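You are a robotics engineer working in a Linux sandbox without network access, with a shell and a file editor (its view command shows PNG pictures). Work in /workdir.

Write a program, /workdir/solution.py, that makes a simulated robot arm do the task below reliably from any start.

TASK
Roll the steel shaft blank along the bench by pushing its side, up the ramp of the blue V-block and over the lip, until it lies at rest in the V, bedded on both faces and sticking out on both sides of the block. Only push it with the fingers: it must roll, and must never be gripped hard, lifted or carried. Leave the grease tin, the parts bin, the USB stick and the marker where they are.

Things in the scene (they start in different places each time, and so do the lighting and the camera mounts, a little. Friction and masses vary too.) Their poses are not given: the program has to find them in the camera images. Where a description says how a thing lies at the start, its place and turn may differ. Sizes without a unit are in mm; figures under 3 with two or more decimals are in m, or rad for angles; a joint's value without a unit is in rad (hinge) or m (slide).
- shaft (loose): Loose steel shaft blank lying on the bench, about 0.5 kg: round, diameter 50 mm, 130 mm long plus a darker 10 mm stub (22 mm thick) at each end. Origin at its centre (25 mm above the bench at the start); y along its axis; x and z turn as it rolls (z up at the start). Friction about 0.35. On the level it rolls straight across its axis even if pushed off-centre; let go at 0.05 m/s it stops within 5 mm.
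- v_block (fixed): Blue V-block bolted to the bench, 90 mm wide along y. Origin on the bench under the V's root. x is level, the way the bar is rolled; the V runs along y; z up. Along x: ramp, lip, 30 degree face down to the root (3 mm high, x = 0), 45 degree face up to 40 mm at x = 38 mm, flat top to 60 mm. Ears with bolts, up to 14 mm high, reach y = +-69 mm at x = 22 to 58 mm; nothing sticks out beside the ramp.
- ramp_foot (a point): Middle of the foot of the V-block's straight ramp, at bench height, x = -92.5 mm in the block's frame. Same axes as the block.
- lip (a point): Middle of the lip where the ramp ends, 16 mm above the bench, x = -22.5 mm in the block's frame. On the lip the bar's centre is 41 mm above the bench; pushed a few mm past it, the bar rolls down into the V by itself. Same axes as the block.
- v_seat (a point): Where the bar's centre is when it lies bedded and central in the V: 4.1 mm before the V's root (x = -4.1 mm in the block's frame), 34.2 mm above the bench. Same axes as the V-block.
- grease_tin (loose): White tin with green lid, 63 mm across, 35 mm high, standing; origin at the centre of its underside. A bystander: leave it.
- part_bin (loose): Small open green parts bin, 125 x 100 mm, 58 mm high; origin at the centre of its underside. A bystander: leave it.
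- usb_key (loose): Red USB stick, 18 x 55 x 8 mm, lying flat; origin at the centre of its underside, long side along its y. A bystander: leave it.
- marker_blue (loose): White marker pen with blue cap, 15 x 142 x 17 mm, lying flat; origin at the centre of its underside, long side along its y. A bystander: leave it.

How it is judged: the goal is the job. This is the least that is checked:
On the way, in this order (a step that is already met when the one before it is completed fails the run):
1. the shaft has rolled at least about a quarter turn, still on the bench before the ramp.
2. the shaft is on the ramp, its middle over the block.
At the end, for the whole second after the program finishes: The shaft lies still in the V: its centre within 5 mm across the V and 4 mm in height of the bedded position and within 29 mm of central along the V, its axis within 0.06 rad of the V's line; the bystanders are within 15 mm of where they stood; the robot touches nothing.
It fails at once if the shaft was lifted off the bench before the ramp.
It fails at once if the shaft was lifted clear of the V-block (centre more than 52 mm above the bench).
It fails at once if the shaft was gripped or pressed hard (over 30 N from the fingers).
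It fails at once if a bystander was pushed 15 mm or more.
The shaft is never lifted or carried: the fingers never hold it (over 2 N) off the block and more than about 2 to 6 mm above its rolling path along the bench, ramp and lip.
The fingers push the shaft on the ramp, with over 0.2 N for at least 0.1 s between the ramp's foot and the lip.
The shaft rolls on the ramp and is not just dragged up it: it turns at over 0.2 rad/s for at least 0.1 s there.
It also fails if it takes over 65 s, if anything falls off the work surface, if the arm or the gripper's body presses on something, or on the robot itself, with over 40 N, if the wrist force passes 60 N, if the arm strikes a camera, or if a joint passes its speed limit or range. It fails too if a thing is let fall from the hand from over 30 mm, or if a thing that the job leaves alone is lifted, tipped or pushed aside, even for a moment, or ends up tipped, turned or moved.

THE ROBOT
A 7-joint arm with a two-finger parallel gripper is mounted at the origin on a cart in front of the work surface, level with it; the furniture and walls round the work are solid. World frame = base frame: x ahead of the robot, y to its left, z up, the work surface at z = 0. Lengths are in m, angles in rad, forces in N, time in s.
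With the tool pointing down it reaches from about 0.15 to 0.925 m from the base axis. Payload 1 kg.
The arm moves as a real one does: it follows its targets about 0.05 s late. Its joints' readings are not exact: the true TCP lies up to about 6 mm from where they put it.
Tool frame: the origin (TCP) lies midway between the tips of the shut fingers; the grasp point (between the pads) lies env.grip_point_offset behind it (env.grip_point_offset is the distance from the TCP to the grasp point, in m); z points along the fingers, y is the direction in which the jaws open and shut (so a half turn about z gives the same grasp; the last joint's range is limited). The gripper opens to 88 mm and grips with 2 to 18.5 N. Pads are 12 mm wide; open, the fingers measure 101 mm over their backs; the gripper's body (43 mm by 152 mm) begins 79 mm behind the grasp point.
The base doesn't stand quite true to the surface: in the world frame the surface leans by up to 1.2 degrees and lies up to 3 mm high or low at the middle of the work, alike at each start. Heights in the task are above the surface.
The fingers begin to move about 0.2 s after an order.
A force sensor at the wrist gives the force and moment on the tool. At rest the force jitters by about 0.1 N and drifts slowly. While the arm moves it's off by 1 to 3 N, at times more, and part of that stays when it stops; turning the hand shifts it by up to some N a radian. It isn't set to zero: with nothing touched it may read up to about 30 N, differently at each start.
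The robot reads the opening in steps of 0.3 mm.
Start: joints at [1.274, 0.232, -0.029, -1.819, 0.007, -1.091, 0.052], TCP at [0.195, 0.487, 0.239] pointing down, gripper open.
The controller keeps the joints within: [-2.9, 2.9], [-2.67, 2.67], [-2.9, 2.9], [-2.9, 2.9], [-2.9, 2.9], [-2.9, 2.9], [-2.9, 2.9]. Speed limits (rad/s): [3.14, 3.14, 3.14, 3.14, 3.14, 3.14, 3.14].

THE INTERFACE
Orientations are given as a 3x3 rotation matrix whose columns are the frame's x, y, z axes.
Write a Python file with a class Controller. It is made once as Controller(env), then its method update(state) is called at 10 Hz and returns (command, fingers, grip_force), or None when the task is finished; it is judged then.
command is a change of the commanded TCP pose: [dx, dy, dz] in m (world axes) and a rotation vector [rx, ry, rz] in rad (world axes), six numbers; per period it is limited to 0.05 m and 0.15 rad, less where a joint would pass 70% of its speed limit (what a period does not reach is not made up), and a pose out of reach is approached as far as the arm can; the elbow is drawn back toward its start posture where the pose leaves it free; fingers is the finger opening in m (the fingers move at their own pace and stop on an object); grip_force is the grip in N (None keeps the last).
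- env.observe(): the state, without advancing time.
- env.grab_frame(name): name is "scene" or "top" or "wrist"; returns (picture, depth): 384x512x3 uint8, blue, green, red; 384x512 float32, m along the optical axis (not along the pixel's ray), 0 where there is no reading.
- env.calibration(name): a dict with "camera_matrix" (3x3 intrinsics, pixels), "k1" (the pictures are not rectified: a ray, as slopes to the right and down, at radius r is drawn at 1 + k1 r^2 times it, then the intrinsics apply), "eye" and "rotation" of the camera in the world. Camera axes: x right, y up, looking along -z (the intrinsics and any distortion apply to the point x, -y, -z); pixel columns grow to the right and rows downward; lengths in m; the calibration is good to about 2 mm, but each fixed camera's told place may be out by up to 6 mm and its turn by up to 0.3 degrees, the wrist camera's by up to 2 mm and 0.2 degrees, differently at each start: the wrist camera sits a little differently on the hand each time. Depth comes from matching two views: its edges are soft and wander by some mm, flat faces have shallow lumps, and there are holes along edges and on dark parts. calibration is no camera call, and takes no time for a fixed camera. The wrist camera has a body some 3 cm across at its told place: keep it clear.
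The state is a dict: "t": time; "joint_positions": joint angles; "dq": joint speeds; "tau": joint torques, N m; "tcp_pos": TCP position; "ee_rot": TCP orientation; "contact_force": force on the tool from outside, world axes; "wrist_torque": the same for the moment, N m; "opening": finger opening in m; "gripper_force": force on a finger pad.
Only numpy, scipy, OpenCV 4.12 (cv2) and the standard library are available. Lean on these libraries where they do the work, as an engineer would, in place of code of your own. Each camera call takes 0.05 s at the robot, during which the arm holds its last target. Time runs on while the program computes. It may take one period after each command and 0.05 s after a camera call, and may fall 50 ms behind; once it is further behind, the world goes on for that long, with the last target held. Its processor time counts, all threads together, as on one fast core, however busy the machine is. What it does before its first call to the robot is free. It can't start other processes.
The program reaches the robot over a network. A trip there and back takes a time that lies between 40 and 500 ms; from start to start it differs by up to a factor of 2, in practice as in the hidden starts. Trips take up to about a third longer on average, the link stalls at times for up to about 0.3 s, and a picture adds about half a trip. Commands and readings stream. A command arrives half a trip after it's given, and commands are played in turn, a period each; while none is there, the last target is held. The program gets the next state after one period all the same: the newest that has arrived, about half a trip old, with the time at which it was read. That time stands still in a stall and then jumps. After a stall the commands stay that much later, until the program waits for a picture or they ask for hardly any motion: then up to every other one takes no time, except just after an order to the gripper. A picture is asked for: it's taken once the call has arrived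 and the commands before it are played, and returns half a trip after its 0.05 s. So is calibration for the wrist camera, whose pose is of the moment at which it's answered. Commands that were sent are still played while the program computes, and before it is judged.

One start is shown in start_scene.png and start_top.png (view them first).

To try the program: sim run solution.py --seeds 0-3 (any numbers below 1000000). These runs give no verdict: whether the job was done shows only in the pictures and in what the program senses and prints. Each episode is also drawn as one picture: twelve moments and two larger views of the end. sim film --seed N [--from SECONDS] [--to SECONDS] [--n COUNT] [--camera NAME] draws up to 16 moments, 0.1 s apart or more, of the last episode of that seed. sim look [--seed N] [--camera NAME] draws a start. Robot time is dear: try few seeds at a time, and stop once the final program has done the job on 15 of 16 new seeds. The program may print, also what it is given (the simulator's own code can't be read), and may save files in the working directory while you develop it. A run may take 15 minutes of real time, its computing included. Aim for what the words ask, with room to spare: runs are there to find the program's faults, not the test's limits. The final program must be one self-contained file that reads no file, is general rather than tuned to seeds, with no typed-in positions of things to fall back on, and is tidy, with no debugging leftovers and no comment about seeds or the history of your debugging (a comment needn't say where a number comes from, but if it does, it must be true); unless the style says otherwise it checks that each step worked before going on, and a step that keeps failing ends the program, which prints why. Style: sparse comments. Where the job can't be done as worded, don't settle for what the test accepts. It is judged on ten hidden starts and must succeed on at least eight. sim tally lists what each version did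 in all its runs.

View /workdir/start_scene.png

View /workdir/start_top.png

```bash
cd /workdir; ls -la; sim --help; sim run --help; sim look --help; sim film --help; nproc; python3 -c "import matplotlib; print(matplotlib.__version__)"
```

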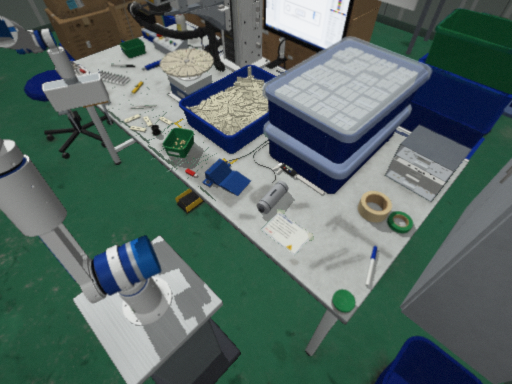

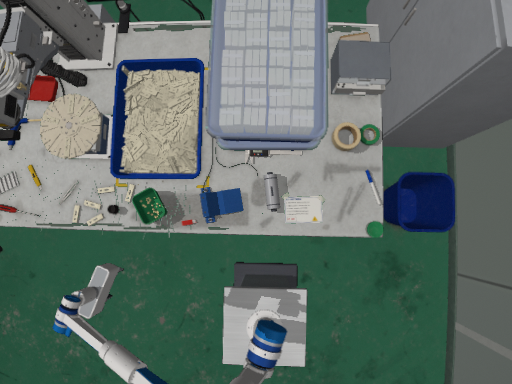

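```text
total 592
drwxr-xr-x  3 agent agent   4096 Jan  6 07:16 .
drwxr-xr-x 23 root  root    4096 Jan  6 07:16 ..
drwxr-xr-x  2 agent agent   4096 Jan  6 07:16 pics
-rw-r--r--  1 agent agent 323047 Jan  1  1970 start_scene.png
-rw-r--r--  1 agent agent 267887 Jan  1  1970 start_top.png
usage: sim [-h] {run,look,film,tally} ...

positional arguments:
  {run,look,film,tally}

options:
  -h, --help            show this help message and exit
usage: sim run [-h] [--seeds SEEDS] [--film] program

positional arguments:
  program

options:
  -h, --help     show this help message and exit
  --seeds SEEDS
  --film
usage: sim look [-h] [--seed SEED] [--camera CAMERA]

options:
  -h, --help       show this help message and exit
  --seed SEED
  --camera CAMERA
usage: sim film [-h] [--seed SEED] [--from START] [--to STOP] [--n N]
                [--camera CAMERA]

options:
  -h, --help       show this help message and exit
  --seed SEED
  --from START
  --to STOP
  --n N
  --camera CAMERA
4
Traceback (most recent call last):
  File "<string>", line 1, in <module>
    import matplotlib; print(matplotlib.__version__)
    ^^^^^^^^^^^^^^^^^
ModuleNotFoundError: No module named 'matplotlib'
```

```bash
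cd /workdir; for s in 1 2 3 4 5 6; do sim look --seed $s --camera top; done; sim look --seed 1 --camera wrist; ls -la pics; python3 -c "import cv2,scipy,numpy; print(cv2.__version__, scipy.__version__, numpy.__version__)"
```

```text
picture: /workdir/pics/look_1.png
picture: /workdir/pics/look_2.png
picture: /workdir/pics/look_3.png
picture: /workdir/pics/look_4.png
picture: /workdir/pics/look_5.png
picture: /workdir/pics/look_6.png
picture: /workdir/pics/look_7.png
total 1900
drwxr-xr-x 2 agent agent   4096 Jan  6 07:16 .
drwxr-xr-x 3 agent agent   4096 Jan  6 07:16 ..
-rw-r--r-- 1 agent agent 264471 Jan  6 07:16 look_1.png
-rw-r--r-- 1 agent agent 272592 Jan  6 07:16 look_2.png
-rw-r--r-- 1 agent agent 265665 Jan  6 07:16 look_3.png
-rw-r--r-- 1 agent agent 270386 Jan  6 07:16 look_4.png
-rw-r--r-- 1 agent agent 271421 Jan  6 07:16 look_5.png
-rw-r--r-- 1 agent agent 259345 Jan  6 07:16 look_6.png
-rw-r--r-- 1 agent agent 319439 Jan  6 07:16 look_7.png
4.12.0 1.16.1 2.3.5
```

```bash
cd /workdir; python3 -c "
import cv2,numpy as np
im=[cv2.resize(cv2.imread(f'pics/look_{i}.png')[110:270,130:400],None,fx=2.5,fy=2.5,interpolation=cv2.INTER_CUBIC) for i in range(1,7)]
cv2.imwrite('m.png',np.vstack([np.hstack(im[i:i+2]) for i in (0,2,4)]))"
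```

View /workdir/m.png

View /workdir/pics/look_7.png

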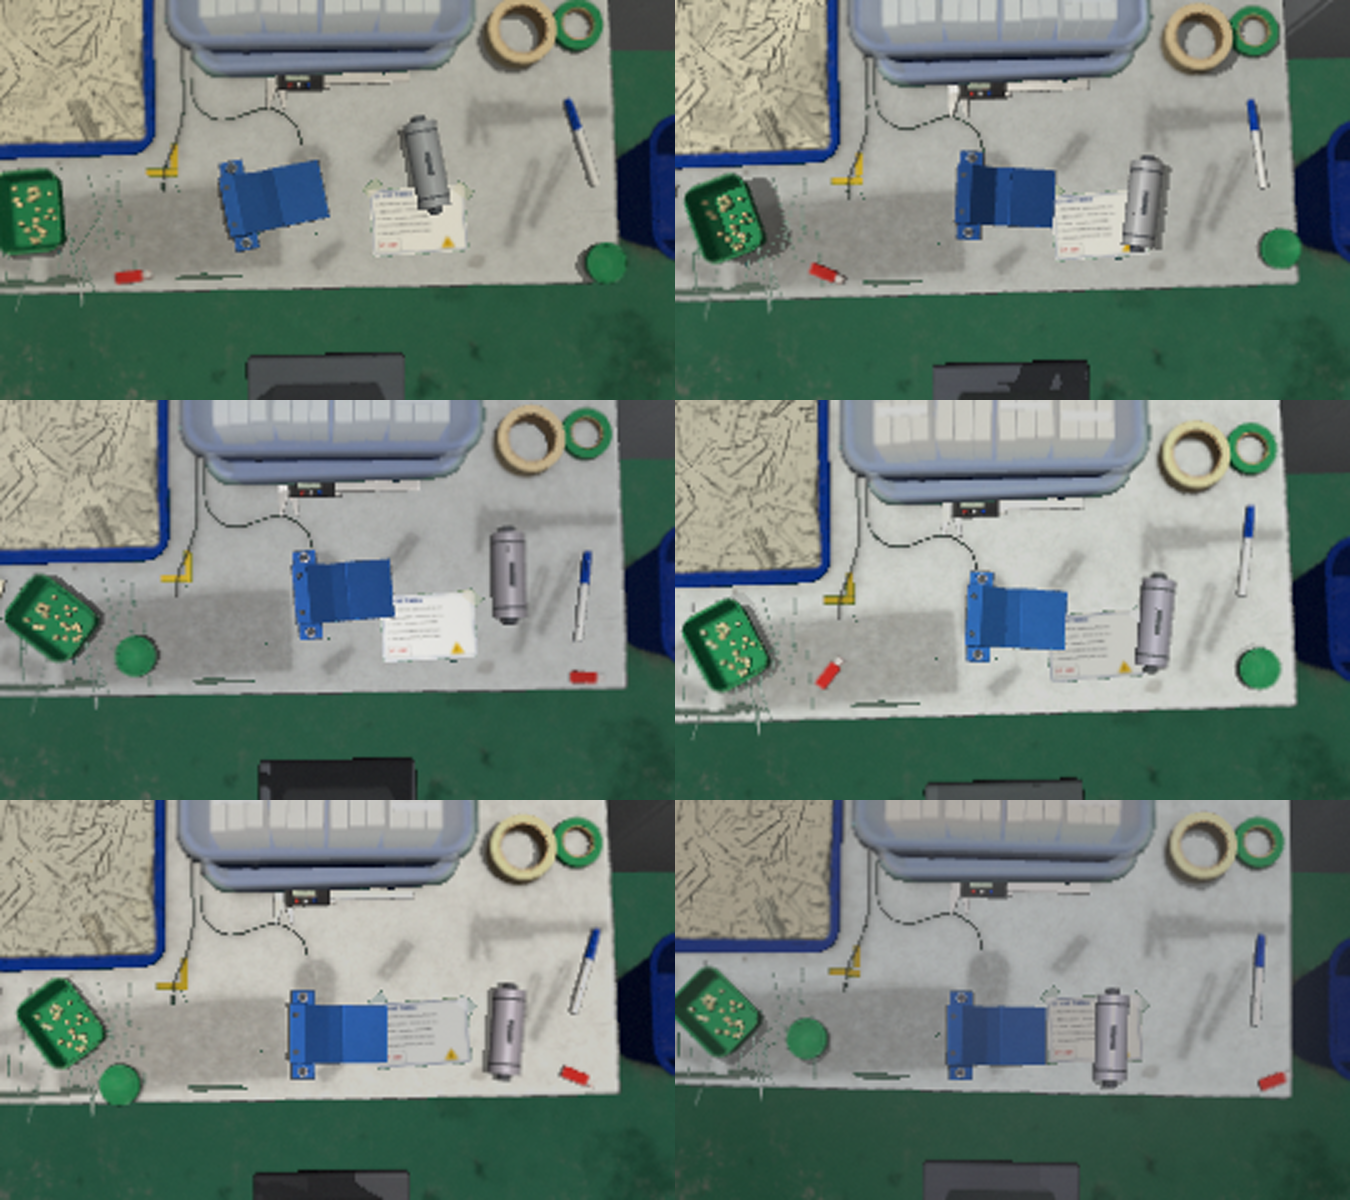

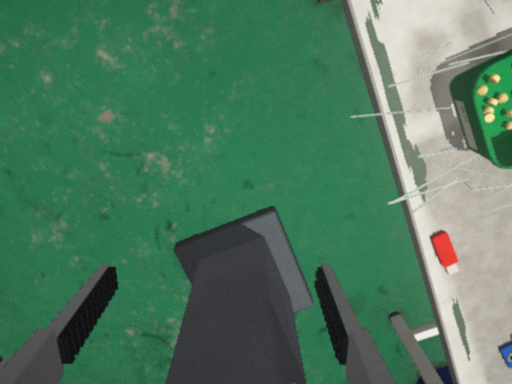

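```bash
cd /workdir; mkdir -p data; cat > cap.py <<'E'
import numpy as np, pickle, time
class Controller:
    def __init__(s, env):
        s.env=env
        np.set_printoptions(precision=4,suppress=True)
        st=env.observe(); print(st, env.grip_point_offset)
        d={'st':st}
        for n in ('top','scene','wrist'):
            d[n]=(*env.grab_frame(n),env.calibration(n)); print(n,d[n][2], env.observe()['t'])
        pickle.dump(d,open('data/cap_%d.pkl'%(time.time()*10%1e7),'wb'))
    def update(s,st): return None
E
sim run cap.py --seeds 0-1; ls data
```

```text
seed 0: ran (2.17 s)
  peaks (forces smoothed over 0.04 s; joint_speed as a share of its limit): {'wrist_N': 0.01, 'joint_speed': 0.0}
  printed:
    {'t': 0.0, 'joint_positions': array([ 1.2735,  0.2322, -0.0286, -1.8194,  0.0076, -1.0909,  0.0521]), 'dq': array([-0.0031, -0.0013, -0.0027,  0.0008,  0.0017,  0.0042,  0.0005]), 'tau': array([ -0.0922, -10.9359,  -0.3855,   6.6222,  -0.2254,   0.0293,
             0.0373]), 'tcp_pos': array([0.195 , 0.4874, 0.2381]), 'ee_rot': array([[ 0.3716,  0.9284, -0.0004],
           [ 0.9284, -0.3716, -0.0007],
           [-0.0008, -0.0001, -1.    ]]), 'contact_force': array([ 2.5442,  4.8491, -8.1197]), 'wrist_torque': array([ 0.1136, -0.15  , -0.0552]), 'gripper_force': 0.0, 'opening': 0.088151} 0.0115
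    top {'camera_matrix': array([[355.9186,   0.    , 258.5515],
           [  0.    , 355.9186, 193.5175],
           [  0.    ,   0.    ,   1.    ]]), 'k1': -0.11320849184292762, 'eye': array([0.4231, 0.0281, 1.3668]), 'rotation': array([[ 0.0027,  0.9982, -0.0591],
           [-1.    ,  0.0025, -0.0033],
           [-0.0031,  0.0591,  0.9982]])} 0.175
    scene {'camera_matrix': array([[305.8978,   0.    , 258.5526],
           [  0.    , 305.8978, 188.6272],
           [  0.    ,   0.    ,   1.    ]]), 'k1': 0.01593029141576264, 'eye': array([-0.0059, -0.4593,  0.8782]), 'rotation': array([[ 0.6678,  0.5917, -0.4516],
           [-0.7438,  0.5071, -0.4355],
           [-0.0287,  0.6267,  0.7787]])} 0.4167
    wrist {'camera_matrix': array([[372.9118,   0.    , 249.976 ],
           [  0.    , 372.9118, 196.4821],
           [  0.    ,   0.    ,   1.    ]]), 'k1': -0.02679718219912522, 'eye': array([0.2397, 0.5613, 0.3861]), 'rotation': array([[ 0.9281,  0.3533,  0.1178],
           [-0.3724,  0.8805,  0.2933],
           [-0.0001, -0.3161,  0.9487]])} 0.8083
seed 1: ran (1.97 s)
  peaks (forces smoothed over 0.04 s; joint_speed as a share of its limit): {'wrist_N': 0.01, 'joint_speed': 0.0}
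  printed:
    {'t': 0.0, 'joint_positions': array([ 1.2735,  0.2322, -0.0286, -1.8194,  0.0076, -1.0909,  0.0521]), 'dq': array([-0.0026, -0.0001,  0.0033,  0.0036,  0.0021,  0.0018,  0.0014]), 'tau': array([ -0.0868, -10.8955,  -0.3661,   6.6704,  -0.1894,   0.0448,
             0.0366]), 'tcp_pos': array([0.195 , 0.4874, 0.2381]), 'ee_rot': array([[ 0.3716,  0.9284, -0.0004],
           [ 0.9284, -0.3716, -0.0007],
           [-0.0008, -0.0001, -1.    ]]), 'contact_force': array([ 0.7109, -4.6519, -2.0946]), 'wrist_torque': array([-0.0486,  0.0132, -0.0563]), 'gripper_force': 0.0, 'opening': 0.088151} 0.0115
    top {'camera_matrix': array([[355.9186,   0.    , 258.5515],
           [  0.    , 355.9186, 193.5175],
           [  0.    ,   0.    ,   1.    ]]), 'k1': -0.11320849184292762, 'eye': array([0.4228, 0.0174, 1.3623]), 'rotation': array([[-0.0193,  0.9992, -0.0345],
           [-0.9998, -0.0192,  0.0019],
           [ 0.0013,  0.0345,  0.9994]])} 0.15
    scene {'camera_matrix': array([[305.8978,   0.    , 258.5526],
           [  0.    , 305.8978, 188.6272],
           [  0.    ,   0.    ,   1.    ]]), 'k1': 0.01593029141576264, 'eye': array([ 0.0102, -0.441 ,  0.8808]), 'rotation': array([[ 0.6754,  0.5726, -0.4648],
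           [-0.7374,  0.5164, -0.4354],
           [-0.0093,  0.6368,  0.771 ]])} 0.3333
    wrist {'camera_matrix': array([[372.9118,   0.    , 249.976 ],
           [  0.    , 372.9118, 196.4821],
           [  0.    ,   0.    ,   1.    ]]), 'k1': -0.02679718219912522, 'eye': array([0.2397, 0.5613, 0.3861]), 'rotation': array([[ 0.9281,  0.3533,  0.1178],
           [-0.3724,  0.8805,  0.2933],
           [-0.0001, -0.3161,  0.9487]])} 0.625
2 run
cap_2198089.pkl
cap_2198096.pkl
```

```bash
cd /workdir; cat > u.py <<'E'
import numpy as np, cv2, pickle
np.set_printoptions(precision=4,suppress=True,linewidth=160)
def cloud(depth,cal):
    v,u=np.mgrid[:384,:512]
    xy=cv2.undistortPoints(np.stack([u,v],-1).reshape(-1,1,2).astype(np.float32),cal['camera_matrix'],np.array([cal['k1'],0,0,0])).reshape(384,512,2)
    r=np.dstack([xy[...,0],-xy[...,1],-np.ones((384,512))])@cal['rotation'].T
    return cal['eye']+r*depth[...,None]
def hm(z,lo,hi,valid):
    c=cv2.applyColorMap((np.clip((z-lo)/(hi-lo),0,1)*255).astype(np.uint8),cv2.COLORMAP_TURBO); c[~valid]=0; return c
E
python3 -c "
from u import *
import glob
d=pickle.load(open(sorted(glob.glob('data/cap*'))[0],'rb'))
rows=[]
for n,sl in (('top',np.s_[120:260,140:400]),('scene',np.s_[130:270,150:410])):
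    im,dp,c=d[n];P=cloud(dp,c)
    rows.append(cv2.resize(np.hstack([im[sl],hm(P[...,2],-.02,.08,dp>0)[sl]]),None,fx=3,fy=3,interpolation=cv2.INTER_NEAREST))
cv2.imwrite('m.png',np.vstack(rows))
im,dp,c=d['top'];P=cloud(dp,c)
for u,v in ((228,202),(272,192),(270,140),(270,100),(160,172),(372,185),(270,232),(345,135)): print(u,v,P[v,u],cv2.cvtColor(im,cv2.COLOR_BGR2HSV)[v,u])
"
```

View /workdir/m.png

```text
228 202 [0.4393 0.1299 0.0298] [107 181 120]
272 192 [ 0.4748 -0.0369 -0.0014] [ 28  18 174]
270 140 [ 0.6752 -0.0333  0.003 ] [ 20  28 190]
270 100 [ 0.7386 -0.0243  0.315 ] [ 48   7 195]
160 172 [0.5512 0.369  0.0928] [108 200  84]
372 185 [ 0.4951 -0.4299 -0.0118] [ 27  16 176]
270 232 [ 0.2656 -0.0504 -0.7611] [ 73 125  92]
345 135 [ 0.692  -0.3269 -0.0037] [ 25  22 151]
```

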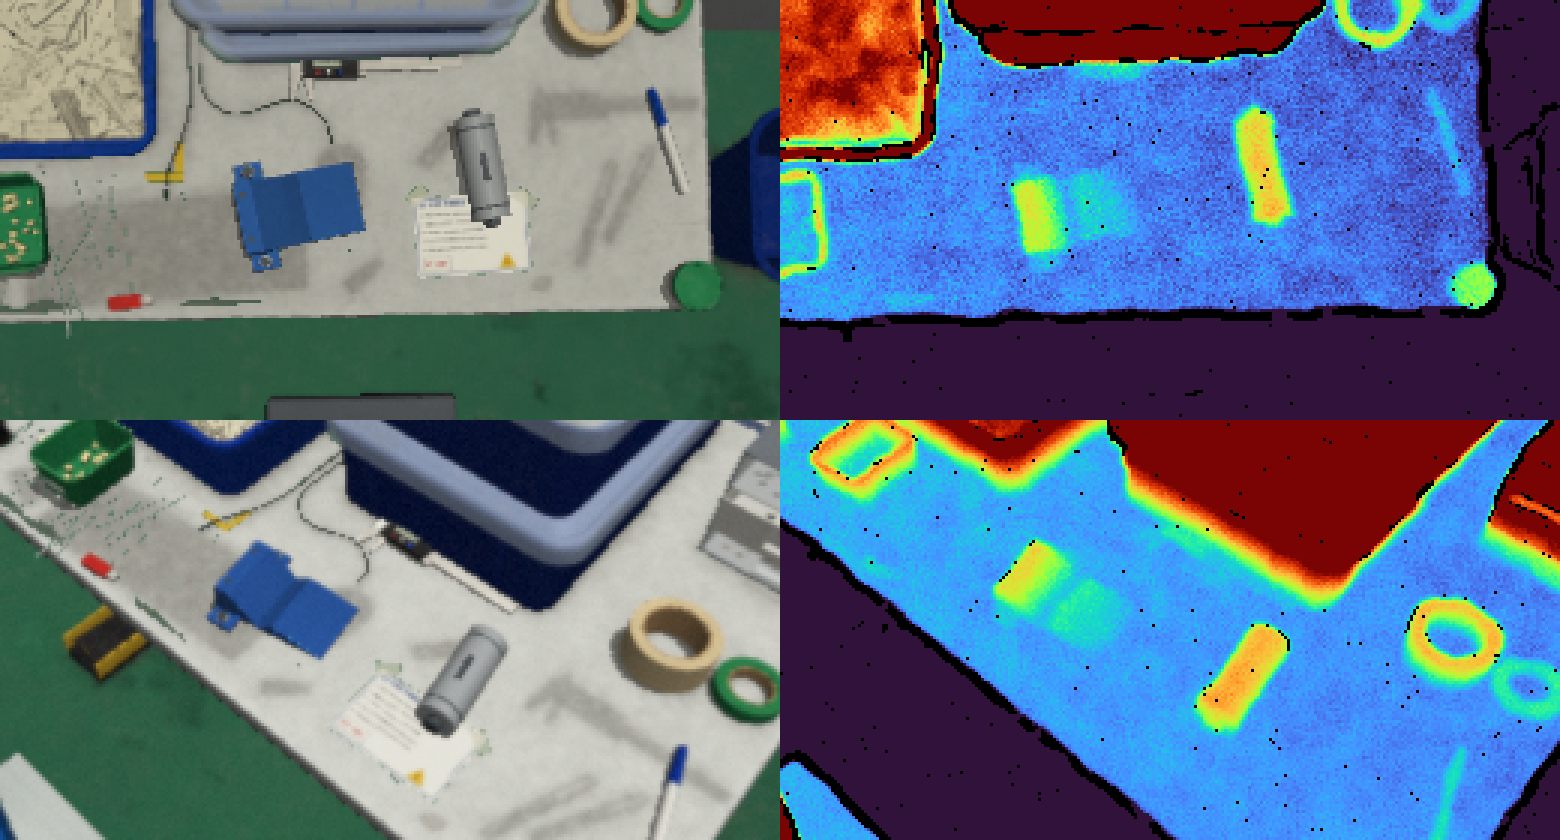

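```bash
cd /workdir; cat > cap2.py <<'E'
import numpy as np, pickle, time, cv2
from scipy.spatial.transform import Rotation as Rot
def cloud(depth,cal):
    v,u=np.mgrid[:384,:512]
    xy=cv2.undistortPoints(np.stack([u,v],-1).reshape(-1,1,2).astype(np.float32),cal['camera_matrix'],np.array([cal['k1'],0,0,0])).reshape(384,512,2)
    r=np.dstack([xy[...,0],-xy[...,1],-np.ones((384,512))])@cal['rotation'].T
    return cal['eye']+r*depth[...,None]
class Controller:
    def __init__(s, env):
        s.env=env; s.st=env.observe(); s.p=s.st['tcp_pos'].copy(); s.R=s.st['ee_rot'].copy(); s.g=s.run(); s.op=.088; s.d={}
    def snap(s,k,n):
        s.d[k]=(*s.env.grab_frame(n),s.env.calibration(n),s.env.observe())
    def move(s,p,R,v=.2):
        dp=p-s.p; dr=Rot.from_matrix(R@s.R.T).as_rotvec()
        n=int(max(np.linalg.norm(dp)/v,np.linalg.norm(dr)/.6)*15)+3
        for w in np.diff((1-np.cos(np.linspace(0,np.pi,n+1)))/2): yield np.r_[dp*w,dr*w]
        s.p=p;s.R=R
        for i in range(8): yield np.zeros(6)
        print(s.st['t'],s.st['tcp_pos']-p,Rot.from_matrix(s.st['ee_rot']@R.T).as_rotvec(),s.st['joint_positions'],s.st['contact_force'])
    def run(s):
        np.set_printoptions(precision=4,suppress=True,linewidth=200)
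        s.snap('top','top'); s.snap('scene','scene')
        im,dp,c,_=s.d['top'];P=cloud(dp,c);h=cv2.cvtColor(im,cv2.COLOR_BGR2HSV)
        m=(abs(h[...,0]-107.)<8)&(h[...,1]>90)&(abs(P[...,2]-.015)<.035)&(dp>0)
        n,l,stt,_=cv2.connectedComponentsWithStats(m.astype(np.uint8))
        b=P[l==1+np.argmax(stt[1:,4])].mean(0); print(b)
        R=np.array([[0,1,0],[1,0,0],[0,0,-1.]])
        yield from s.move(np.r_[b[0],b[1]-.05,.15],R); s.snap('w0','wrist')
        yield from s.move(np.r_[b[0],b[1]-.03,.09],R); s.snap('w1','wrist')
        yield from s.move(np.r_[b[0],b[1]-.21,.09],R); s.snap('w2','wrist'); s.snap('s2','scene')
        pickle.dump(s.d,open('data/w_%.4f.pkl'%b[1],'wb'))
    def update(s,st):
        s.st=st; c=next(s.g,None)
        return None if c is None else (c,s.op,None)
E
sim run cap2.py --seeds 1-3; ls data pics
```

```text
seed 1: ran (11.72 s)
  peaks (forces smoothed over 0.04 s; joint_speed as a share of its limit): {'wrist_N': 0.37, 'joint_speed': 0.2}
  printed:
    [0.4874 0.0925 0.0122]
    5.4333 [0.0002 0.0001 0.0004] [ 0.0008 -0.0002  0.0001] [ 0.2887  0.2934 -0.164  -1.9778  0.0626 -0.8747 -1.4795] [ 1.0435 -4.2799 -2.0014]
    7.2083 [0.0001 0.     0.0003] [ 0.0008 -0.0001  0.    ] [ 0.2731  0.3754 -0.1002 -2.0309  0.0558 -0.7375 -1.4323] [ 0.9877 -4.4282 -2.0959]
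    9.9 [0.0003 0.     0.0003] [0.0009 0.0002 0.0001] [-0.1002  0.389  -0.0913 -2.0083  0.0521 -0.7469 -1.7939] [ 0.8102 -4.4087 -2.0483]
seed 2: ran (12.87 s)
  peaks (forces smoothed over 0.04 s; joint_speed as a share of its limit): {'wrist_N': 0.38, 'joint_speed': 0.2}
  printed:
    [0.5077 0.0115 0.0102]
    6.15 [0.0002 0.     0.0004] [0.0008 0.     0.0001] [ 0.122   0.3263 -0.1655 -1.9317  0.0691 -0.8889 -1.6494] [-0.2344 -1.5294 -6.8625]
    8.05 [0.0001 0.0001 0.0003] [ 0.0008 -0.      0.0001] [ 0.1047  0.3994 -0.0985 -1.9922  0.0572 -0.7525 -1.5987] [-0.1543 -1.7484 -6.9015]
    10.85 [0.0003 0.     0.0002] [0.001  0.0004 0.0002] [-0.2608  0.4488 -0.0699 -1.9074  0.0439 -0.7876 -1.9258] [-0.1286 -1.8971 -6.9301]
seed 3: ran (12.72 s)
  peaks (forces smoothed over 0.04 s; joint_speed as a share of its limit): {'wrist_N': 0.38, 'joint_speed': 0.21}
  printed:
    [ 0.5098 -0.0088  0.0162]
    6.1917 [0.0002 0.     0.0004] [ 0.0008 -0.0001  0.0001] [ 0.082   0.333  -0.1658 -1.9223  0.0704 -0.8918 -1.69  ] [2.3263 0.1216 0.1166]
    8.0333 [0.0001 0.     0.0003] [ 0.0008 -0.0001  0.    ] [ 0.0646  0.4042 -0.0987 -1.9844  0.0578 -0.7555 -1.6391] [ 2.1223 -0.1465  0.031 ]
    10.8 [0.0002 0.     0.0002] [0.001  0.0004 0.0002] [-0.2988  0.4619 -0.065  -1.8846  0.0416 -0.7971 -1.9572] [ 2.0302  0.0698 -0.0101]
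seed 1 drawn, picture: /workdir/pics/film_5_1.png
seed 2 drawn, picture: /workdir/pics/film_5_2.png
seed 3 drawn, picture: /workdir/pics/film_5_3.png
3 run
data:
cap_2198089.pkl
cap_2198096.pkl
w_-0.0088.pkl
w_0.0115.pkl
w_0.0925.pkl

pics:
film_5_1.png
film_5_2.png
film_5_3.png
look_1.png
look_2.png
look_3.png
look_4.png
look_5.png
look_6.png
look_7.png
```

```bash
cd /workdir; python3 -c "
from u import *
d=pickle.load(open('data/w_0.0925.pkl','rb'))
a=[];b=[]
for n in ('w0','w1','w2'):
    im,dp,c,st=d[n];P=cloud(dp,c)
    a.append(im);b.append(hm(P[...,2],-.01,.06,dp>0))
    print(st['ee_rot'].T@(c['eye']-st['tcp_pos']))
cv2.imwrite('m.png',np.vstack([np.hstack(a),np.hstack(b)]))
im,dp,c,st=d['w2'];P=(cloud(dp,c)-st['tcp_pos'])@st['ee_rot']
m=(dp>0)&(P[...,2]<.02)
Q=P[m]
for z in np.arange(-.07,.01,.005):
    q=Q[(abs(Q[:,2]-z)<.0025)&(Q[:,1]>0)]
    if len(q)>5: print(round(z,3),len(q),np.percentile(q[:,0],[2,50,98]),np.percentile(q[:,1],[2,50,98]))
"
```

View /workdir/m.png

View /workdir/pics/film_5_1.png

```text
[ 0.0851  0.014  -0.148 ]
[ 0.0851  0.014  -0.148 ]
[ 0.0851  0.014  -0.148 ]
-0.07 358 [0.0058 0.0087 0.0097] [0.0448 0.0477 0.0513]
-0.065 368 [0.0012 0.0083 0.0094] [0.0447 0.0471 0.0523]
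-0.06 428 [-0.0034  0.0077  0.0093] [0.045  0.046  0.0536]
-0.055 417 [-0.0068  0.0074  0.0094] [0.0448 0.0456 0.0516]
-0.05 390 [-0.0091  0.0035  0.0088] [0.0429 0.0451 0.0554]
-0.045 269 [-0.0125  0.0045  0.0062] [0.0425 0.0447 0.0548]
-0.04 305 [-0.0133  0.0046  0.0058] [0.0423 0.0451 0.0529]
-0.035 230 [-0.0123  0.0045  0.0054] [0.0421 0.0454 0.0589]
-0.03 222 [-0.0123  0.004   0.0052] [0.0424 0.0447 0.0553]
-0.025 202 [-0.015   0.0042  0.0053] [0.0425 0.0452 0.0545]
-0.02 170 [-0.0229  0.0039  0.0052] [0.0425 0.0449 0.0513]
-0.015 151 [-0.0289  0.0037  0.0052] [0.0421 0.0453 0.0572]
-0.01 117 [-0.0245  0.0031  0.005 ] [0.0421 0.0457 0.0605]
-0.005 102 [-0.0323  0.0035  0.0053] [0.0424 0.0459 0.0629]
0.0 39 [-0.0395 -0.0029  0.0047] [0.043  0.0459 0.0581]
0.005 34 [-0.0401 -0.0044  0.0024] [0.0433 0.0484 0.0609]
```

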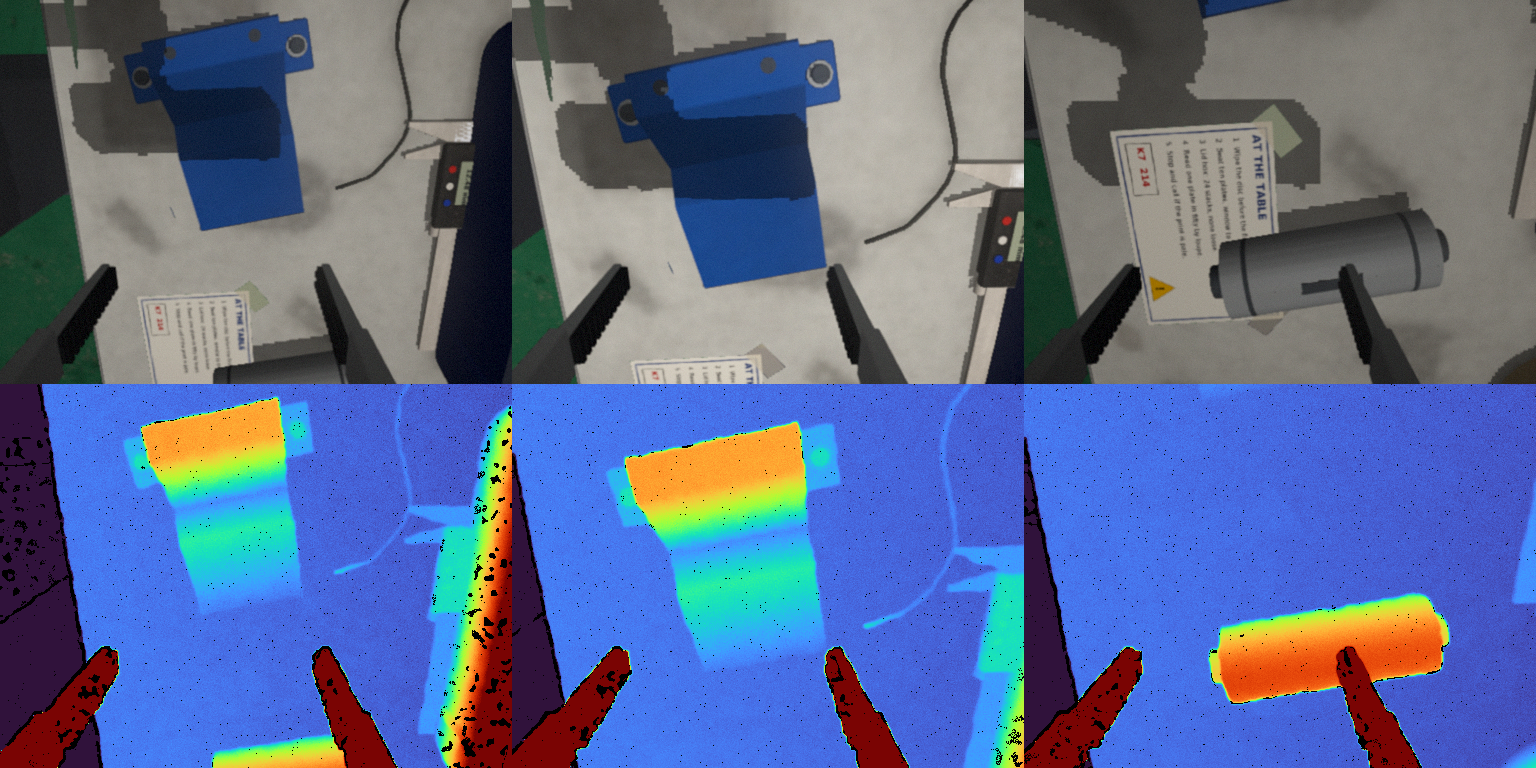

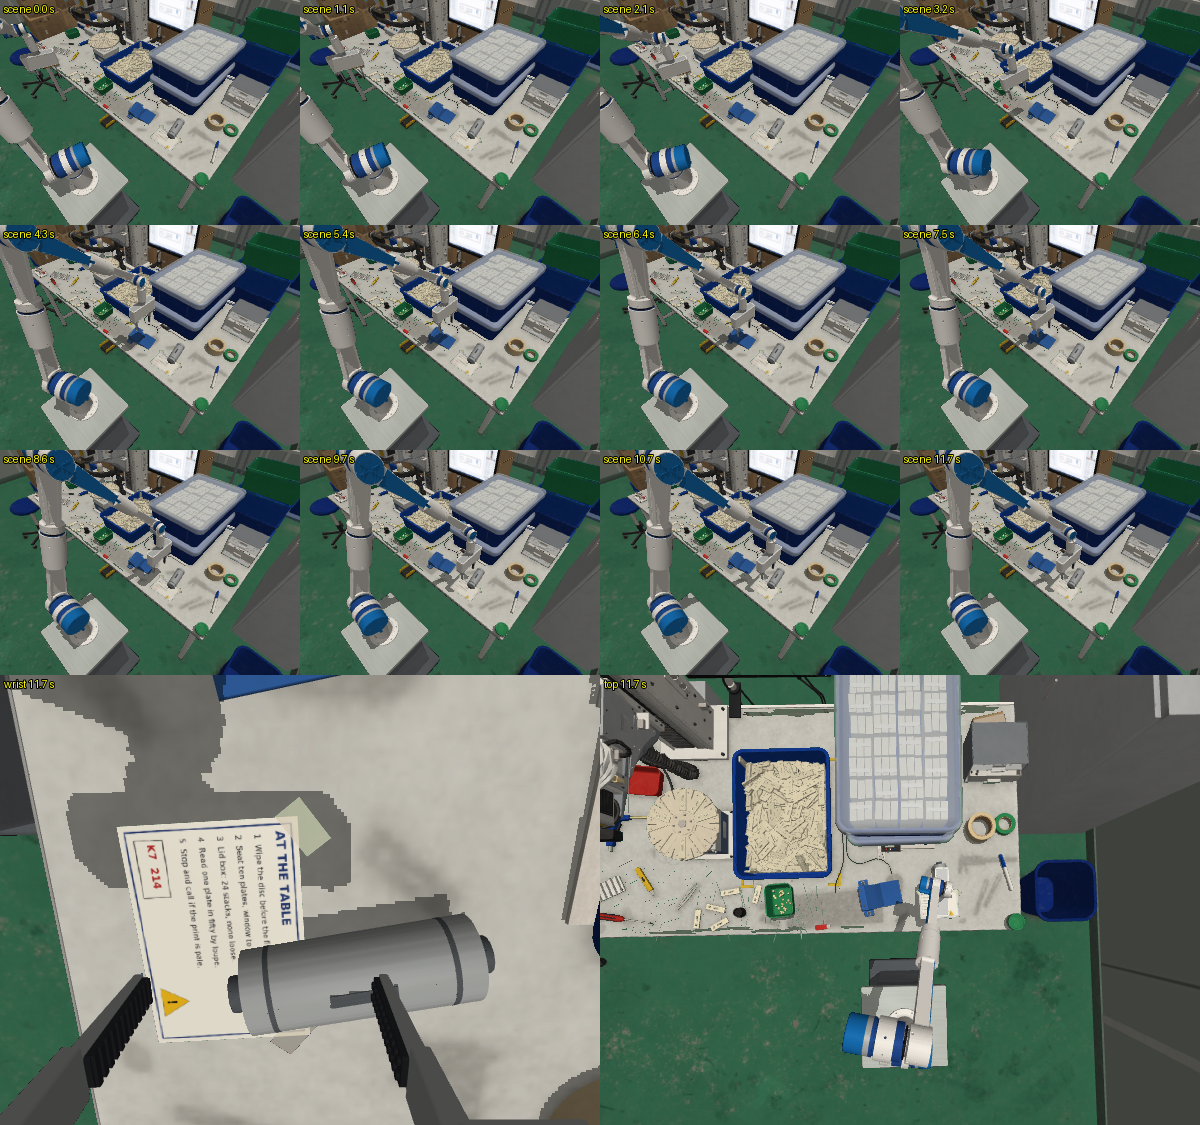

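```bash
cd /workdir; cat > solution.py <<'E'
"""Roll the shaft up the V-block's ramp with the sides of the two open fingers.

The top camera finds the work roughly; the wrist camera then measures the bench, the block and
the shaft. All planning is in the block's frame: x along the roll, y along the V, z off the bench.
"""
from dataclasses import dataclass

import cv2
import numpy as np
from scipy.optimize import least_squares
from scipy.spatial.transform import Rotation

PERIOD = 0.1

RADIUS = 0.025
BODY_LENGTH = 0.130
FOOT_X, LIP_X, LIP_Z = -0.0925, -0.0225, 0.016
SEAT_X, SEAT_Z = -0.0041, 0.0342
BLOCK_HALF_WIDTH = 0.045
PROFILE_X = (FOOT_X, LIP_X, 0.0, 0.038, 0.060)
PROFILE_Z = (0.0, LIP_Z, 0.003, 0.040, 0.040)
SLOPE = np.arctan2(LIP_Z, LIP_X - FOOT_X)

OPENING = 0.070
FINGER_HALF_WIDTH = 0.006
TIP_OVERLAP = 0.009         # how far the fingertips reach past the point of contact
LEAN = 0.20                 # tips leading, so that finger friction does not lock the roll
STANDOFF = 0.012
PAST_LIP = 0.007
HOVER = 0.095
PUSH_SPEED = 0.025
FORCE_LIMIT = 14.0
ATTEMPTS = 3


class Failure(Exception):
    pass


@dataclass
class Frame:
    origin: np.ndarray
    axes: np.ndarray

    def local(self, points):
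        return (points - self.origin) @ self.axes

    def world(self, points):
        return self.origin + points @ self.axes.T

    def shifted(self, x, y, yaw):
        return Frame(self.world(np.array([x, y, 0.0])), self.axes @ turn("z", yaw))


@dataclass
class Shaft:
    centre: np.ndarray
    yaw: float

    def y_at(self, x):
        return self.centre[1] + (x - self.centre[0]) * np.tan(self.yaw)

    def __str__(self):
        return f"centre {np.round(self.centre * 1000, 1)} mm, turned {self.yaw:.3f} rad"


class View:
    """One picture as world points, with the pixels that are blue and that are grey."""

    def __init__(self, picture, depth, calibration):
        rows, cols = depth.shape
        pixels = np.dstack(np.meshgrid(np.arange(cols), np.arange(rows))).astype(np.float32)
        slopes = cv2.undistortPoints(
            pixels.reshape(-1, 1, 2), np.asarray(calibration["camera_matrix"]),
            np.array([calibration["k1"], 0.0, 0.0, 0.0])).reshape(rows, cols, 2)
        rays = np.dstack([slopes[..., 0], -slopes[..., 1], -np.ones(depth.shape)])
        self.points = calibration["eye"] + (rays * depth[..., None]) @ calibration["rotation"].T
        self.valid = depth > 0
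        hue, saturation, _ = cv2.split(cv2.cvtColor(cv2.blur(picture, (2, 2), anchor=(0, 0)), cv2.COLOR_BGR2HSV))
        hue, saturation, _ = cv2.split(cv2.cvtColor(picture, cv2.COLOR_BGR2HSV))
        self.blue = self.valid & (hue > 95) & (hue < 122) & (saturation > 100)
        self.grey = self.valid & (saturation < 100)


def turn(axis, angle):
    return Rotation.from_euler(axis, angle).as_matrix()


def blobs(mask, least=40):
    """The mask's connected parts, largest first."""
    joined = cv2.morphologyEx(mask.astype(np.uint8), cv2.MORPH_CLOSE, np.ones((3, 3), np.uint8))
    _, labels, stats, _ = cv2.connectedComponentsWithStats(joined)
    areas = stats[1:, cv2.CC_STAT_AREA]
    return [mask & (labels == i + 1) for i in np.argsort(-areas)[:30] if areas[i] >= least]


def thin(points, count=1500):
    return points[::max(1, len(points) // count)]


def span(values):
    low, high = np.percentile(values, [1, 99])
    return (low + high) / 2, (high - low) / 0.98


def fit_bench(view):
    points = thin(view.points[view.grey & (np.abs(view.points[..., 2]) < 0.025)], 3000)
    if len(points) < 500:
        raise Failure("the bench is not in view")
    middle = np.median(points, axis=0)
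    design = np.c_[points[:, :2] - middle[:2], np.ones(len(points))]
    a, b, height = least_squares(lambda p: design @ p - points[:, 2], [0.0, 0.0, middle[2]],
                                 loss="cauchy", f_scale=0.0015).x
    tilt, _ = Rotation.align_vectors([[-a, -b, 1.0]], [[0.0, 0.0, 1.0]])
    return Frame(np.array([middle[0], middle[1], height]), tilt.as_matrix())


def fit_block(points, frame):
    """Refine a block frame on the block's points; None if they do not have its shape."""
    for _ in range(3):
        local = frame.local(points)
        top = thin(local[(np.abs(local[:, 1]) < 0.036) & (local[:, 0] < 0.052)])
        if len(top) < 100:
            return None

        def misfit(p):
            x = (top[:, 0] - p[0]) * np.cos(p[1]) + top[:, 1] * np.sin(p[1])
            return top[:, 2] - p[2] - np.interp(x, PROFILE_X, PROFILE_Z)

        fit = least_squares(misfit, np.zeros(3), loss="soft_l1", f_scale=0.001)
        frame = frame.shifted(fit.x[0], 0.0, fit.x[1])
        local = frame.local(points)
        ramp = local[(local[:, 0] > FOOT_X) & (local[:, 0] < 0.0)]
        if len(ramp) < 50:
            return None
        middle, width = span(ramp[:, 1])
        frame = frame.shifted(0.0, middle, 0.0)
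    fits = np.median(np.abs(fit.fun)) < 0.004 and abs(width - 2 * BLOCK_HALF_WIDTH) < 0.015
    return frame if fits else None


def find_block(view):
    bench = fit_bench(view)
    local = bench.local(view.points)
    for blob in blobs(view.blue & (local[..., 2] > -0.015) & (local[..., 2] < 0.055)):
        points = local[blob]
        crest = points[points[:, 2] > 0.028, :2]
        if len(crest) < 20:
            continue
        crest = crest.mean(axis=0)
        dx, dy = crest - points[:, :2].mean(axis=0)
        guess = bench.shifted(*crest, np.arctan2(dy, dx)).shifted(-0.043, 0.0, 0.0)
        block = fit_block(view.points[blob], guess)
        if block is not None:
            return block
    raise Failure("the V-block was not found")


def find_shaft(view, block):
    """The shaft in the block's frame, anywhere in the lane that leads to the V."""
    local = block.local(view.points)
    x, y, z = np.moveaxis(local, -1, 0)
    lane = (x > -0.45) & (x < 0.03) & (np.abs(y) < 0.16) & (z > 0.027) & (z < 0.075)
    for blob in blobs(view.grey & lane):
        points = thin(local[blob], 3000)
        middle = points.mean(axis=0)
        along = np.linalg.eigh(np.cov(points[:, :2].T))[1][:, 1]
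        along *= np.sign(along[1])

        def coordinates(p):
            return (points - [p[0], middle[1], p[1]]) @ turn("z", p[2])

        def misfit(p):
            return np.linalg.norm(coordinates(p)[:, ::2], axis=1) - RADIUS

        start = [middle[0], middle[2] - 0.02, np.arctan2(-along[0], along[1])]
        fit = least_squares(misfit, start, loss="cauchy", f_scale=0.0015)
        on_body = np.abs(fit.fun) < 0.004
        if on_body.mean() < 0.5:
            continue
        offset, length = span(coordinates(fit.x)[on_body, 1])
        if abs(length - BODY_LENGTH) < 0.018:
            x0, z0, yaw = fit.x
            return Shaft(np.array([x0 - offset * np.sin(yaw), middle[1] + offset * np.cos(yaw), z0]), yaw)
    raise Failure("the shaft was not found")


def centre_height(x):
    """Height of the shaft's centre as it rolls along the bench and ramp and over the lip."""
    if x > LIP_X - RADIUS * np.sin(SLOPE):
        return LIP_Z + np.sqrt(RADIUS ** 2 - (x - LIP_X) ** 2)
    return max(RADIUS, (x - FOOT_X) * np.tan(SLOPE) + RADIUS / np.cos(SLOPE))


def hand_axes(yaw, lean=0.0):
    """Fingers down, jaws along the shaft, wrist camera in front."""
    return turn("z", yaw) @ turn("y", -lean) @ turn("x", np.pi)


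def pushing_pose(shaft, x):
    """The hand's pose at which the fingers' sides touch the shaft when its centre has reached x."""
    climb = np.interp(x, [FOOT_X - 0.015, FOOT_X + 0.025], [0.0, 1.0])
    square = np.interp(x, [FOOT_X, LIP_X], [0.0, 1.0])
    axes = hand_axes(shaft.yaw * (1 - square), LEAN + 0.5 * SLOPE * climb)
    centre = np.array([x, shaft.y_at(min(x, (FOOT_X + LIP_X) / 2)), centre_height(x)])
    return centre + axes @ [-RADIUS - FINGER_HALF_WIDTH, 0.0, TIP_OVERLAP], axes


def is_bedded(shaft):
    x, _, z = shaft.centre
    return abs(x - SEAT_X) < 0.005 and abs(z - SEAT_Z) < 0.004 and abs(shaft.yaw) < 0.05


class Controller:
    def __init__(self, env):
        self.env = env
        self.state = env.observe()
        self.position = np.array(self.state["tcp_pos"])
        self.axes = np.array(self.state["ee_rot"])
        self.block = None
        self.commands = self.run()

    def update(self, state):
        self.state = state
        try:
            return next(self.commands), OPENING, None
        except StopIteration:
            return None

    def run(self):
        try:
            yield from self.do_job()
        except Failure as failure:
            print("Stopped:", failure)

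    def do_job(self):
        self.block, shaft = yield from self.retry(self.survey)
        yield from self.hover(-0.040, 0.0, 0.0, speed=0.25)
        self.block = yield from self.retry(lambda: find_block(self.look("wrist")))
        for attempt in range(ATTEMPTS + 1):
            yield from self.hover(shaft.centre[0] - 0.045, shaft.centre[1], shaft.yaw)
            shaft = yield from self.retry(lambda: find_shaft(self.look("wrist"), self.block))
            print("Shaft:", shaft, "arrival", shaft.y_at(LIP_X))
            if is_bedded(shaft):
                print("Done: the shaft lies in the V.")
                return
            yield from self.push(shaft)
            shaft = Shaft(np.array([SEAT_X, shaft.y_at(LIP_X), SEAT_Z]), 0.0)
            if attempt: break

    def survey(self):
        view = self.look("top")
        block = find_block(view)
        return block, find_shaft(view, block)

    def push(self, shaft):
        start = shaft.centre[0] - STANDOFF
        end = LIP_X + PAST_LIP
        position, axes = pushing_pose(shaft, start)
        yield from self.move(np.r_[position[:2] - 0.01 * axes[:2, 0], HOVER - 0.02], axes)
        yield from self.move(position, axes, speed=0.06)
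        yield from self.settle()
        for x in np.linspace(start, end, int((end - start) / (PUSH_SPEED * PERIOD)) + 1):
            yield self.step_to(*pushing_pose(shaft, x))
        yield from self.settle()

    def hover(self, x, y, yaw, speed=0.12):
        yield from self.move(np.array([x, y, HOVER]), hand_axes(yaw), speed)
        yield from self.settle()

    def look(self, camera):
        picture, depth = self.env.grab_frame(camera)
        return View(picture, depth, self.env.calibration(camera))

    def retry(self, measure):
        for _ in range(ATTEMPTS - 1):
            try:
                return measure()
            except Failure:
                yield np.zeros(6)
        return measure()

    def step_to(self, position, axes):
        """The command that takes the hand's target to a pose given in the block's frame."""
        position, axes = self.block.world(position), self.block.axes @ axes
        command = np.r_[position - self.position, Rotation.from_matrix(axes @ self.axes.T).as_rotvec()]
        self.position, self.axes = position, axes
        return command

    def move(self, position, axes, speed=0.12):
        start, start_axes = self.block.local(self.position), self.block.axes.T @ self.axes
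        swing = Rotation.from_matrix(axes @ start_axes.T).as_rotvec()
        duration = max(np.linalg.norm(position - start) / speed, np.linalg.norm(swing) / 0.5, 0.4)
        for phase in np.linspace(0.0, np.pi, int(duration / PERIOD) + 3)[1:]:
            share = (1 - np.cos(phase)) / 2
            yield self.step_to(start + share * (position - start),
                               Rotation.from_rotvec(share * swing).as_matrix() @ start_axes)

    def settle(self):
        still = 0
        for _ in range(40):
            yield np.zeros(6)
            there = np.linalg.norm(self.state["tcp_pos"] - self.position) < 0.002
            still = still + 1 if there and np.abs(self.state["dq"]).max() < 0.02 else 0
            if still == 2:
                return
        raise Failure("the arm did not reach its target")
E
sed -i '/cv2.blur(picture/d' solution.py
cat > t.py <<'E'
from u import *
import glob,time, solution as S
for f in sorted(glob.glob('data/w_*')):
    d=pickle.load(open(f,'rb')); B=None
    for n in ('top','scene','w0','w1','w2'):
        t=time.time(); v=S.View(*d[n][:3])
        try:
            if n!='w2': B=S.find_block(v); print(n,B.origin,np.arctan2(B.axes[1,0],B.axes[0,0]),B.axes[:,2])
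            if n in('top','scene','w2'): s=S.find_shaft(v,B); print('   ',n,s,s.y_at(-.0225))
        except S.Failure as e: print(n,e)
        print('      t',round(time.time()-t,3))
E
python3 t.py
```

```text
top [0.5091 0.0031 0.0028] 1.655439414359114 [ 0.0052 -0.0011  1.    ]
    top centre [-274.1   -0.9   24.1] mm, turned -0.027 rad -0.007649938448816068
      t 0.057
scene [ 0.5103  0.0085 -0.0003] 1.6442271949212113 [ 0.0009 -0.0019  1.    ]
    scene centre [-271.7   -0.6   23.4] mm, turned -0.057 rad -0.01475065655655007
      t 0.04
w0 [ 0.5068  0.0098 -0.0002] 1.652914175796829 [0.0116 0.0003 0.9999]
      t 0.038
w1 [ 0.507   0.0102 -0.    ] 1.6519262343405487 [ 0.0116 -0.      0.9999]
      t 0.04
    w2 centre [-271.    -1.2   23.8] mm, turned -0.067 rad -0.018017025872358292
      t 0.032
top [ 0.5112  0.0189 -0.0043] 1.4643768904641974 [ 0.0018 -0.0065  1.    ]
    top centre [-224.3   -2.9   23.4] mm, turned -0.031 rad -0.009088698064017594
      t 0.041
scene [0.5005 0.0269 0.0007] 1.5626661160677349 [ 0.0026 -0.0089  1.    ]
    scene centre [-223.9   18.6   24.1] mm, turned -0.163 rad -0.014602496307983957
      t 0.034
w0 [ 0.5024  0.022  -0.0005] 1.5030360438717203 [ 0.0084 -0.0005  1.    ]
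      t 0.034
w1 [ 0.5024  0.0221 -0.0005] 1.5011054574193898 [ 0.0084 -0.0007  1.    ]
      t 0.036
    w2 centre [-225.1    3.    23.9] mm, turned -0.089 rad -0.01498176156284877
      t 0.031
top [ 0.4861  0.0994 -0.0042] 1.7838859828939921 [ 0.005  -0.0084  1.    ]
    top centre [-246.4    3.8   24.5] mm, turned -0.029 rad -0.002659180279027773
      t 0.037
scene [0.4917 0.0958 0.0017] 1.75731733930288 [ 0.0023 -0.0076  1.    ]
    scene centre [-251.8   -2.    24.3] mm, turned -0.042 rad -0.011611522337751824
      t 0.036
w0 [ 0.4856  0.0965 -0.0009] 1.763896646577286 [0.0099 0.0019 0.9999]
      t 0.032
w1 [ 0.4857  0.0967 -0.0006] 1.7654786592196525 [0.0099 0.0017 0.9999]
      t 0.036
    w2 centre [-251.3   -0.7   23.7] mm, turned -0.022 rad -0.005835943517736512
      t 0.027
```

```bash
cd /workdir; cat > hook.py <<'E'

_C=Controller
class Controller(_C):
    def update(s,st):
        np.set_printoptions(precision=3,suppress=True,linewidth=200)
        r=_C.update(s,st); s.k=getattr(s,'k',0)+1
        if s.block is not None:
            p=s.block.local(st['tcp_pos'])
            if p[2]<.04 and s.k%4==0: print(round(st['t'],1),np.round(p*1000,1),np.round(st['contact_force']@s.block.axes,2),np.round(st['wrist_torque']@s.block.axes,3))
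        return r
E
cat solution.py hook.py > dev.py; sim run dev.py --seeds 2
```

```text
seed 2: ran (24.44 s, 0.06 s of it while the program computed)
  peaks (forces smoothed over 0.04 s; joint_speed as a share of its limit): {'wrist_N': 4.41, 'joint_speed': 0.36}
  printed:
    Shaft: centre [-225.     4.3   23.8] mm, turned -0.094 rad arrival -0.014815409633698963
    11.4 [-267.6    8.3   25.5] [-2.59  0.32 -7.74] [ 0.108  0.013 -0.026]
    11.8 [-265.3    8.    10.3] [-1.65 -0.21 -6.83] [ 0.106  0.019 -0.028]
    12.2 [-265.2    8.1    9.9] [-1.58 -0.31 -6.96] [ 0.099  0.017 -0.025]
    12.6 [-255.3    7.2   10.2] [-2.15 -0.17 -6.94] [ 0.115  0.01  -0.024]
    13.0 [-244.8    6.1   10.3] [-2.23 -0.41 -6.88] [ 0.109  0.017 -0.023]
    13.4 [-234.8    5.1   10.4] [-1.74 -0.19 -7.41] [ 0.105  0.017 -0.026]
    13.8 [-224.8    4.2   10.4] [-2.3   0.02 -7.34] [ 0.114  0.02  -0.027]
    14.2 [-214.7    3.2   10.4] [-1.94 -0.75 -6.16] [ 0.111  0.023 -0.023]
    14.6 [-204.7    2.3   10.4] [-1.57  0.34 -7.3 ] [ 0.109  0.023 -0.025]
    15.0 [-194.6    1.3   10.4] [-2.51  0.66 -6.78] [ 0.114  0.024 -0.024]
    15.4 [-184.5    0.4   10.4] [-1.24  0.36 -6.46] [ 0.105  0.024 -0.022]
    15.8 [-174.5   -0.6   10.4] [-1.22  0.01 -6.42] [ 0.108  0.024 -0.023]
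    16.2 [-164.4   -1.5   10.4] [-1.96  0.5  -7.4 ] [ 0.107  0.027 -0.029]
    16.6 [-154.3   -2.5   10.4] [-2.65 -0.16 -6.95] [ 0.107  0.027 -0.022]
    17.0 [-144.3   -3.4   10.4] [-1.64 -0.26 -6.91] [ 0.114  0.025 -0.023]
    17.4 [-133.9   -4.4   10.3] [-1.47  0.22 -6.89] [ 0.131  0.105 -0.006]
    17.8 [-126.1   -5.8   10.5] [-5.37  0.9  -7.32] [0.194 0.491 0.068]
    18.2 [-114.5   -6.2   10.9] [-6.11 -0.41 -6.01] [ 0.134  0.653 -0.1  ]
    18.6 [-102.5   -7.5   12.2] [-4.86  0.38 -6.47] [ 0.161  0.601 -0.083]
    19.0 [-92.9  -9.1  13.8] [-5.02  0.04 -6.29] [ 0.135  0.623 -0.083]
    19.4 [-85.1 -10.   15.3] [-5.32  0.3  -6.7 ] [ 0.136  0.609 -0.082]
    19.8 [-74.3 -11.2  18.2] [-5.72  0.11 -5.97] [ 0.11   0.595 -0.083]
    20.2 [-64.9 -11.6  20.5] [-5.33 -0.15 -5.92] [ 0.104  0.597 -0.088]
    20.6 [-54.8 -11.6  22.7] [-5.11 -0.16 -6.28] [ 0.084  0.57  -0.102]
    21.0 [-43.  -11.1  22.8] [-2.39 -0.61 -6.81] [ 0.106  0.06  -0.032]
    21.4 [-42.  -11.2  22.5] [-1.67  0.18 -6.79] [ 0.106  0.053 -0.026]
    21.8 [-42.8 -10.8  23.7] [-2.71 -0.13 -7.29] [ 0.098  0.08  -0.033]
    Shaft: centre [ -4.2 -11.9  34.3] mm, turned -0.004 rad arrival -0.011793349072988915
    Done: the shaft lies in the V.
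seed 2 drawn, picture: /workdir/pics/film_6_2.png
1 run
```

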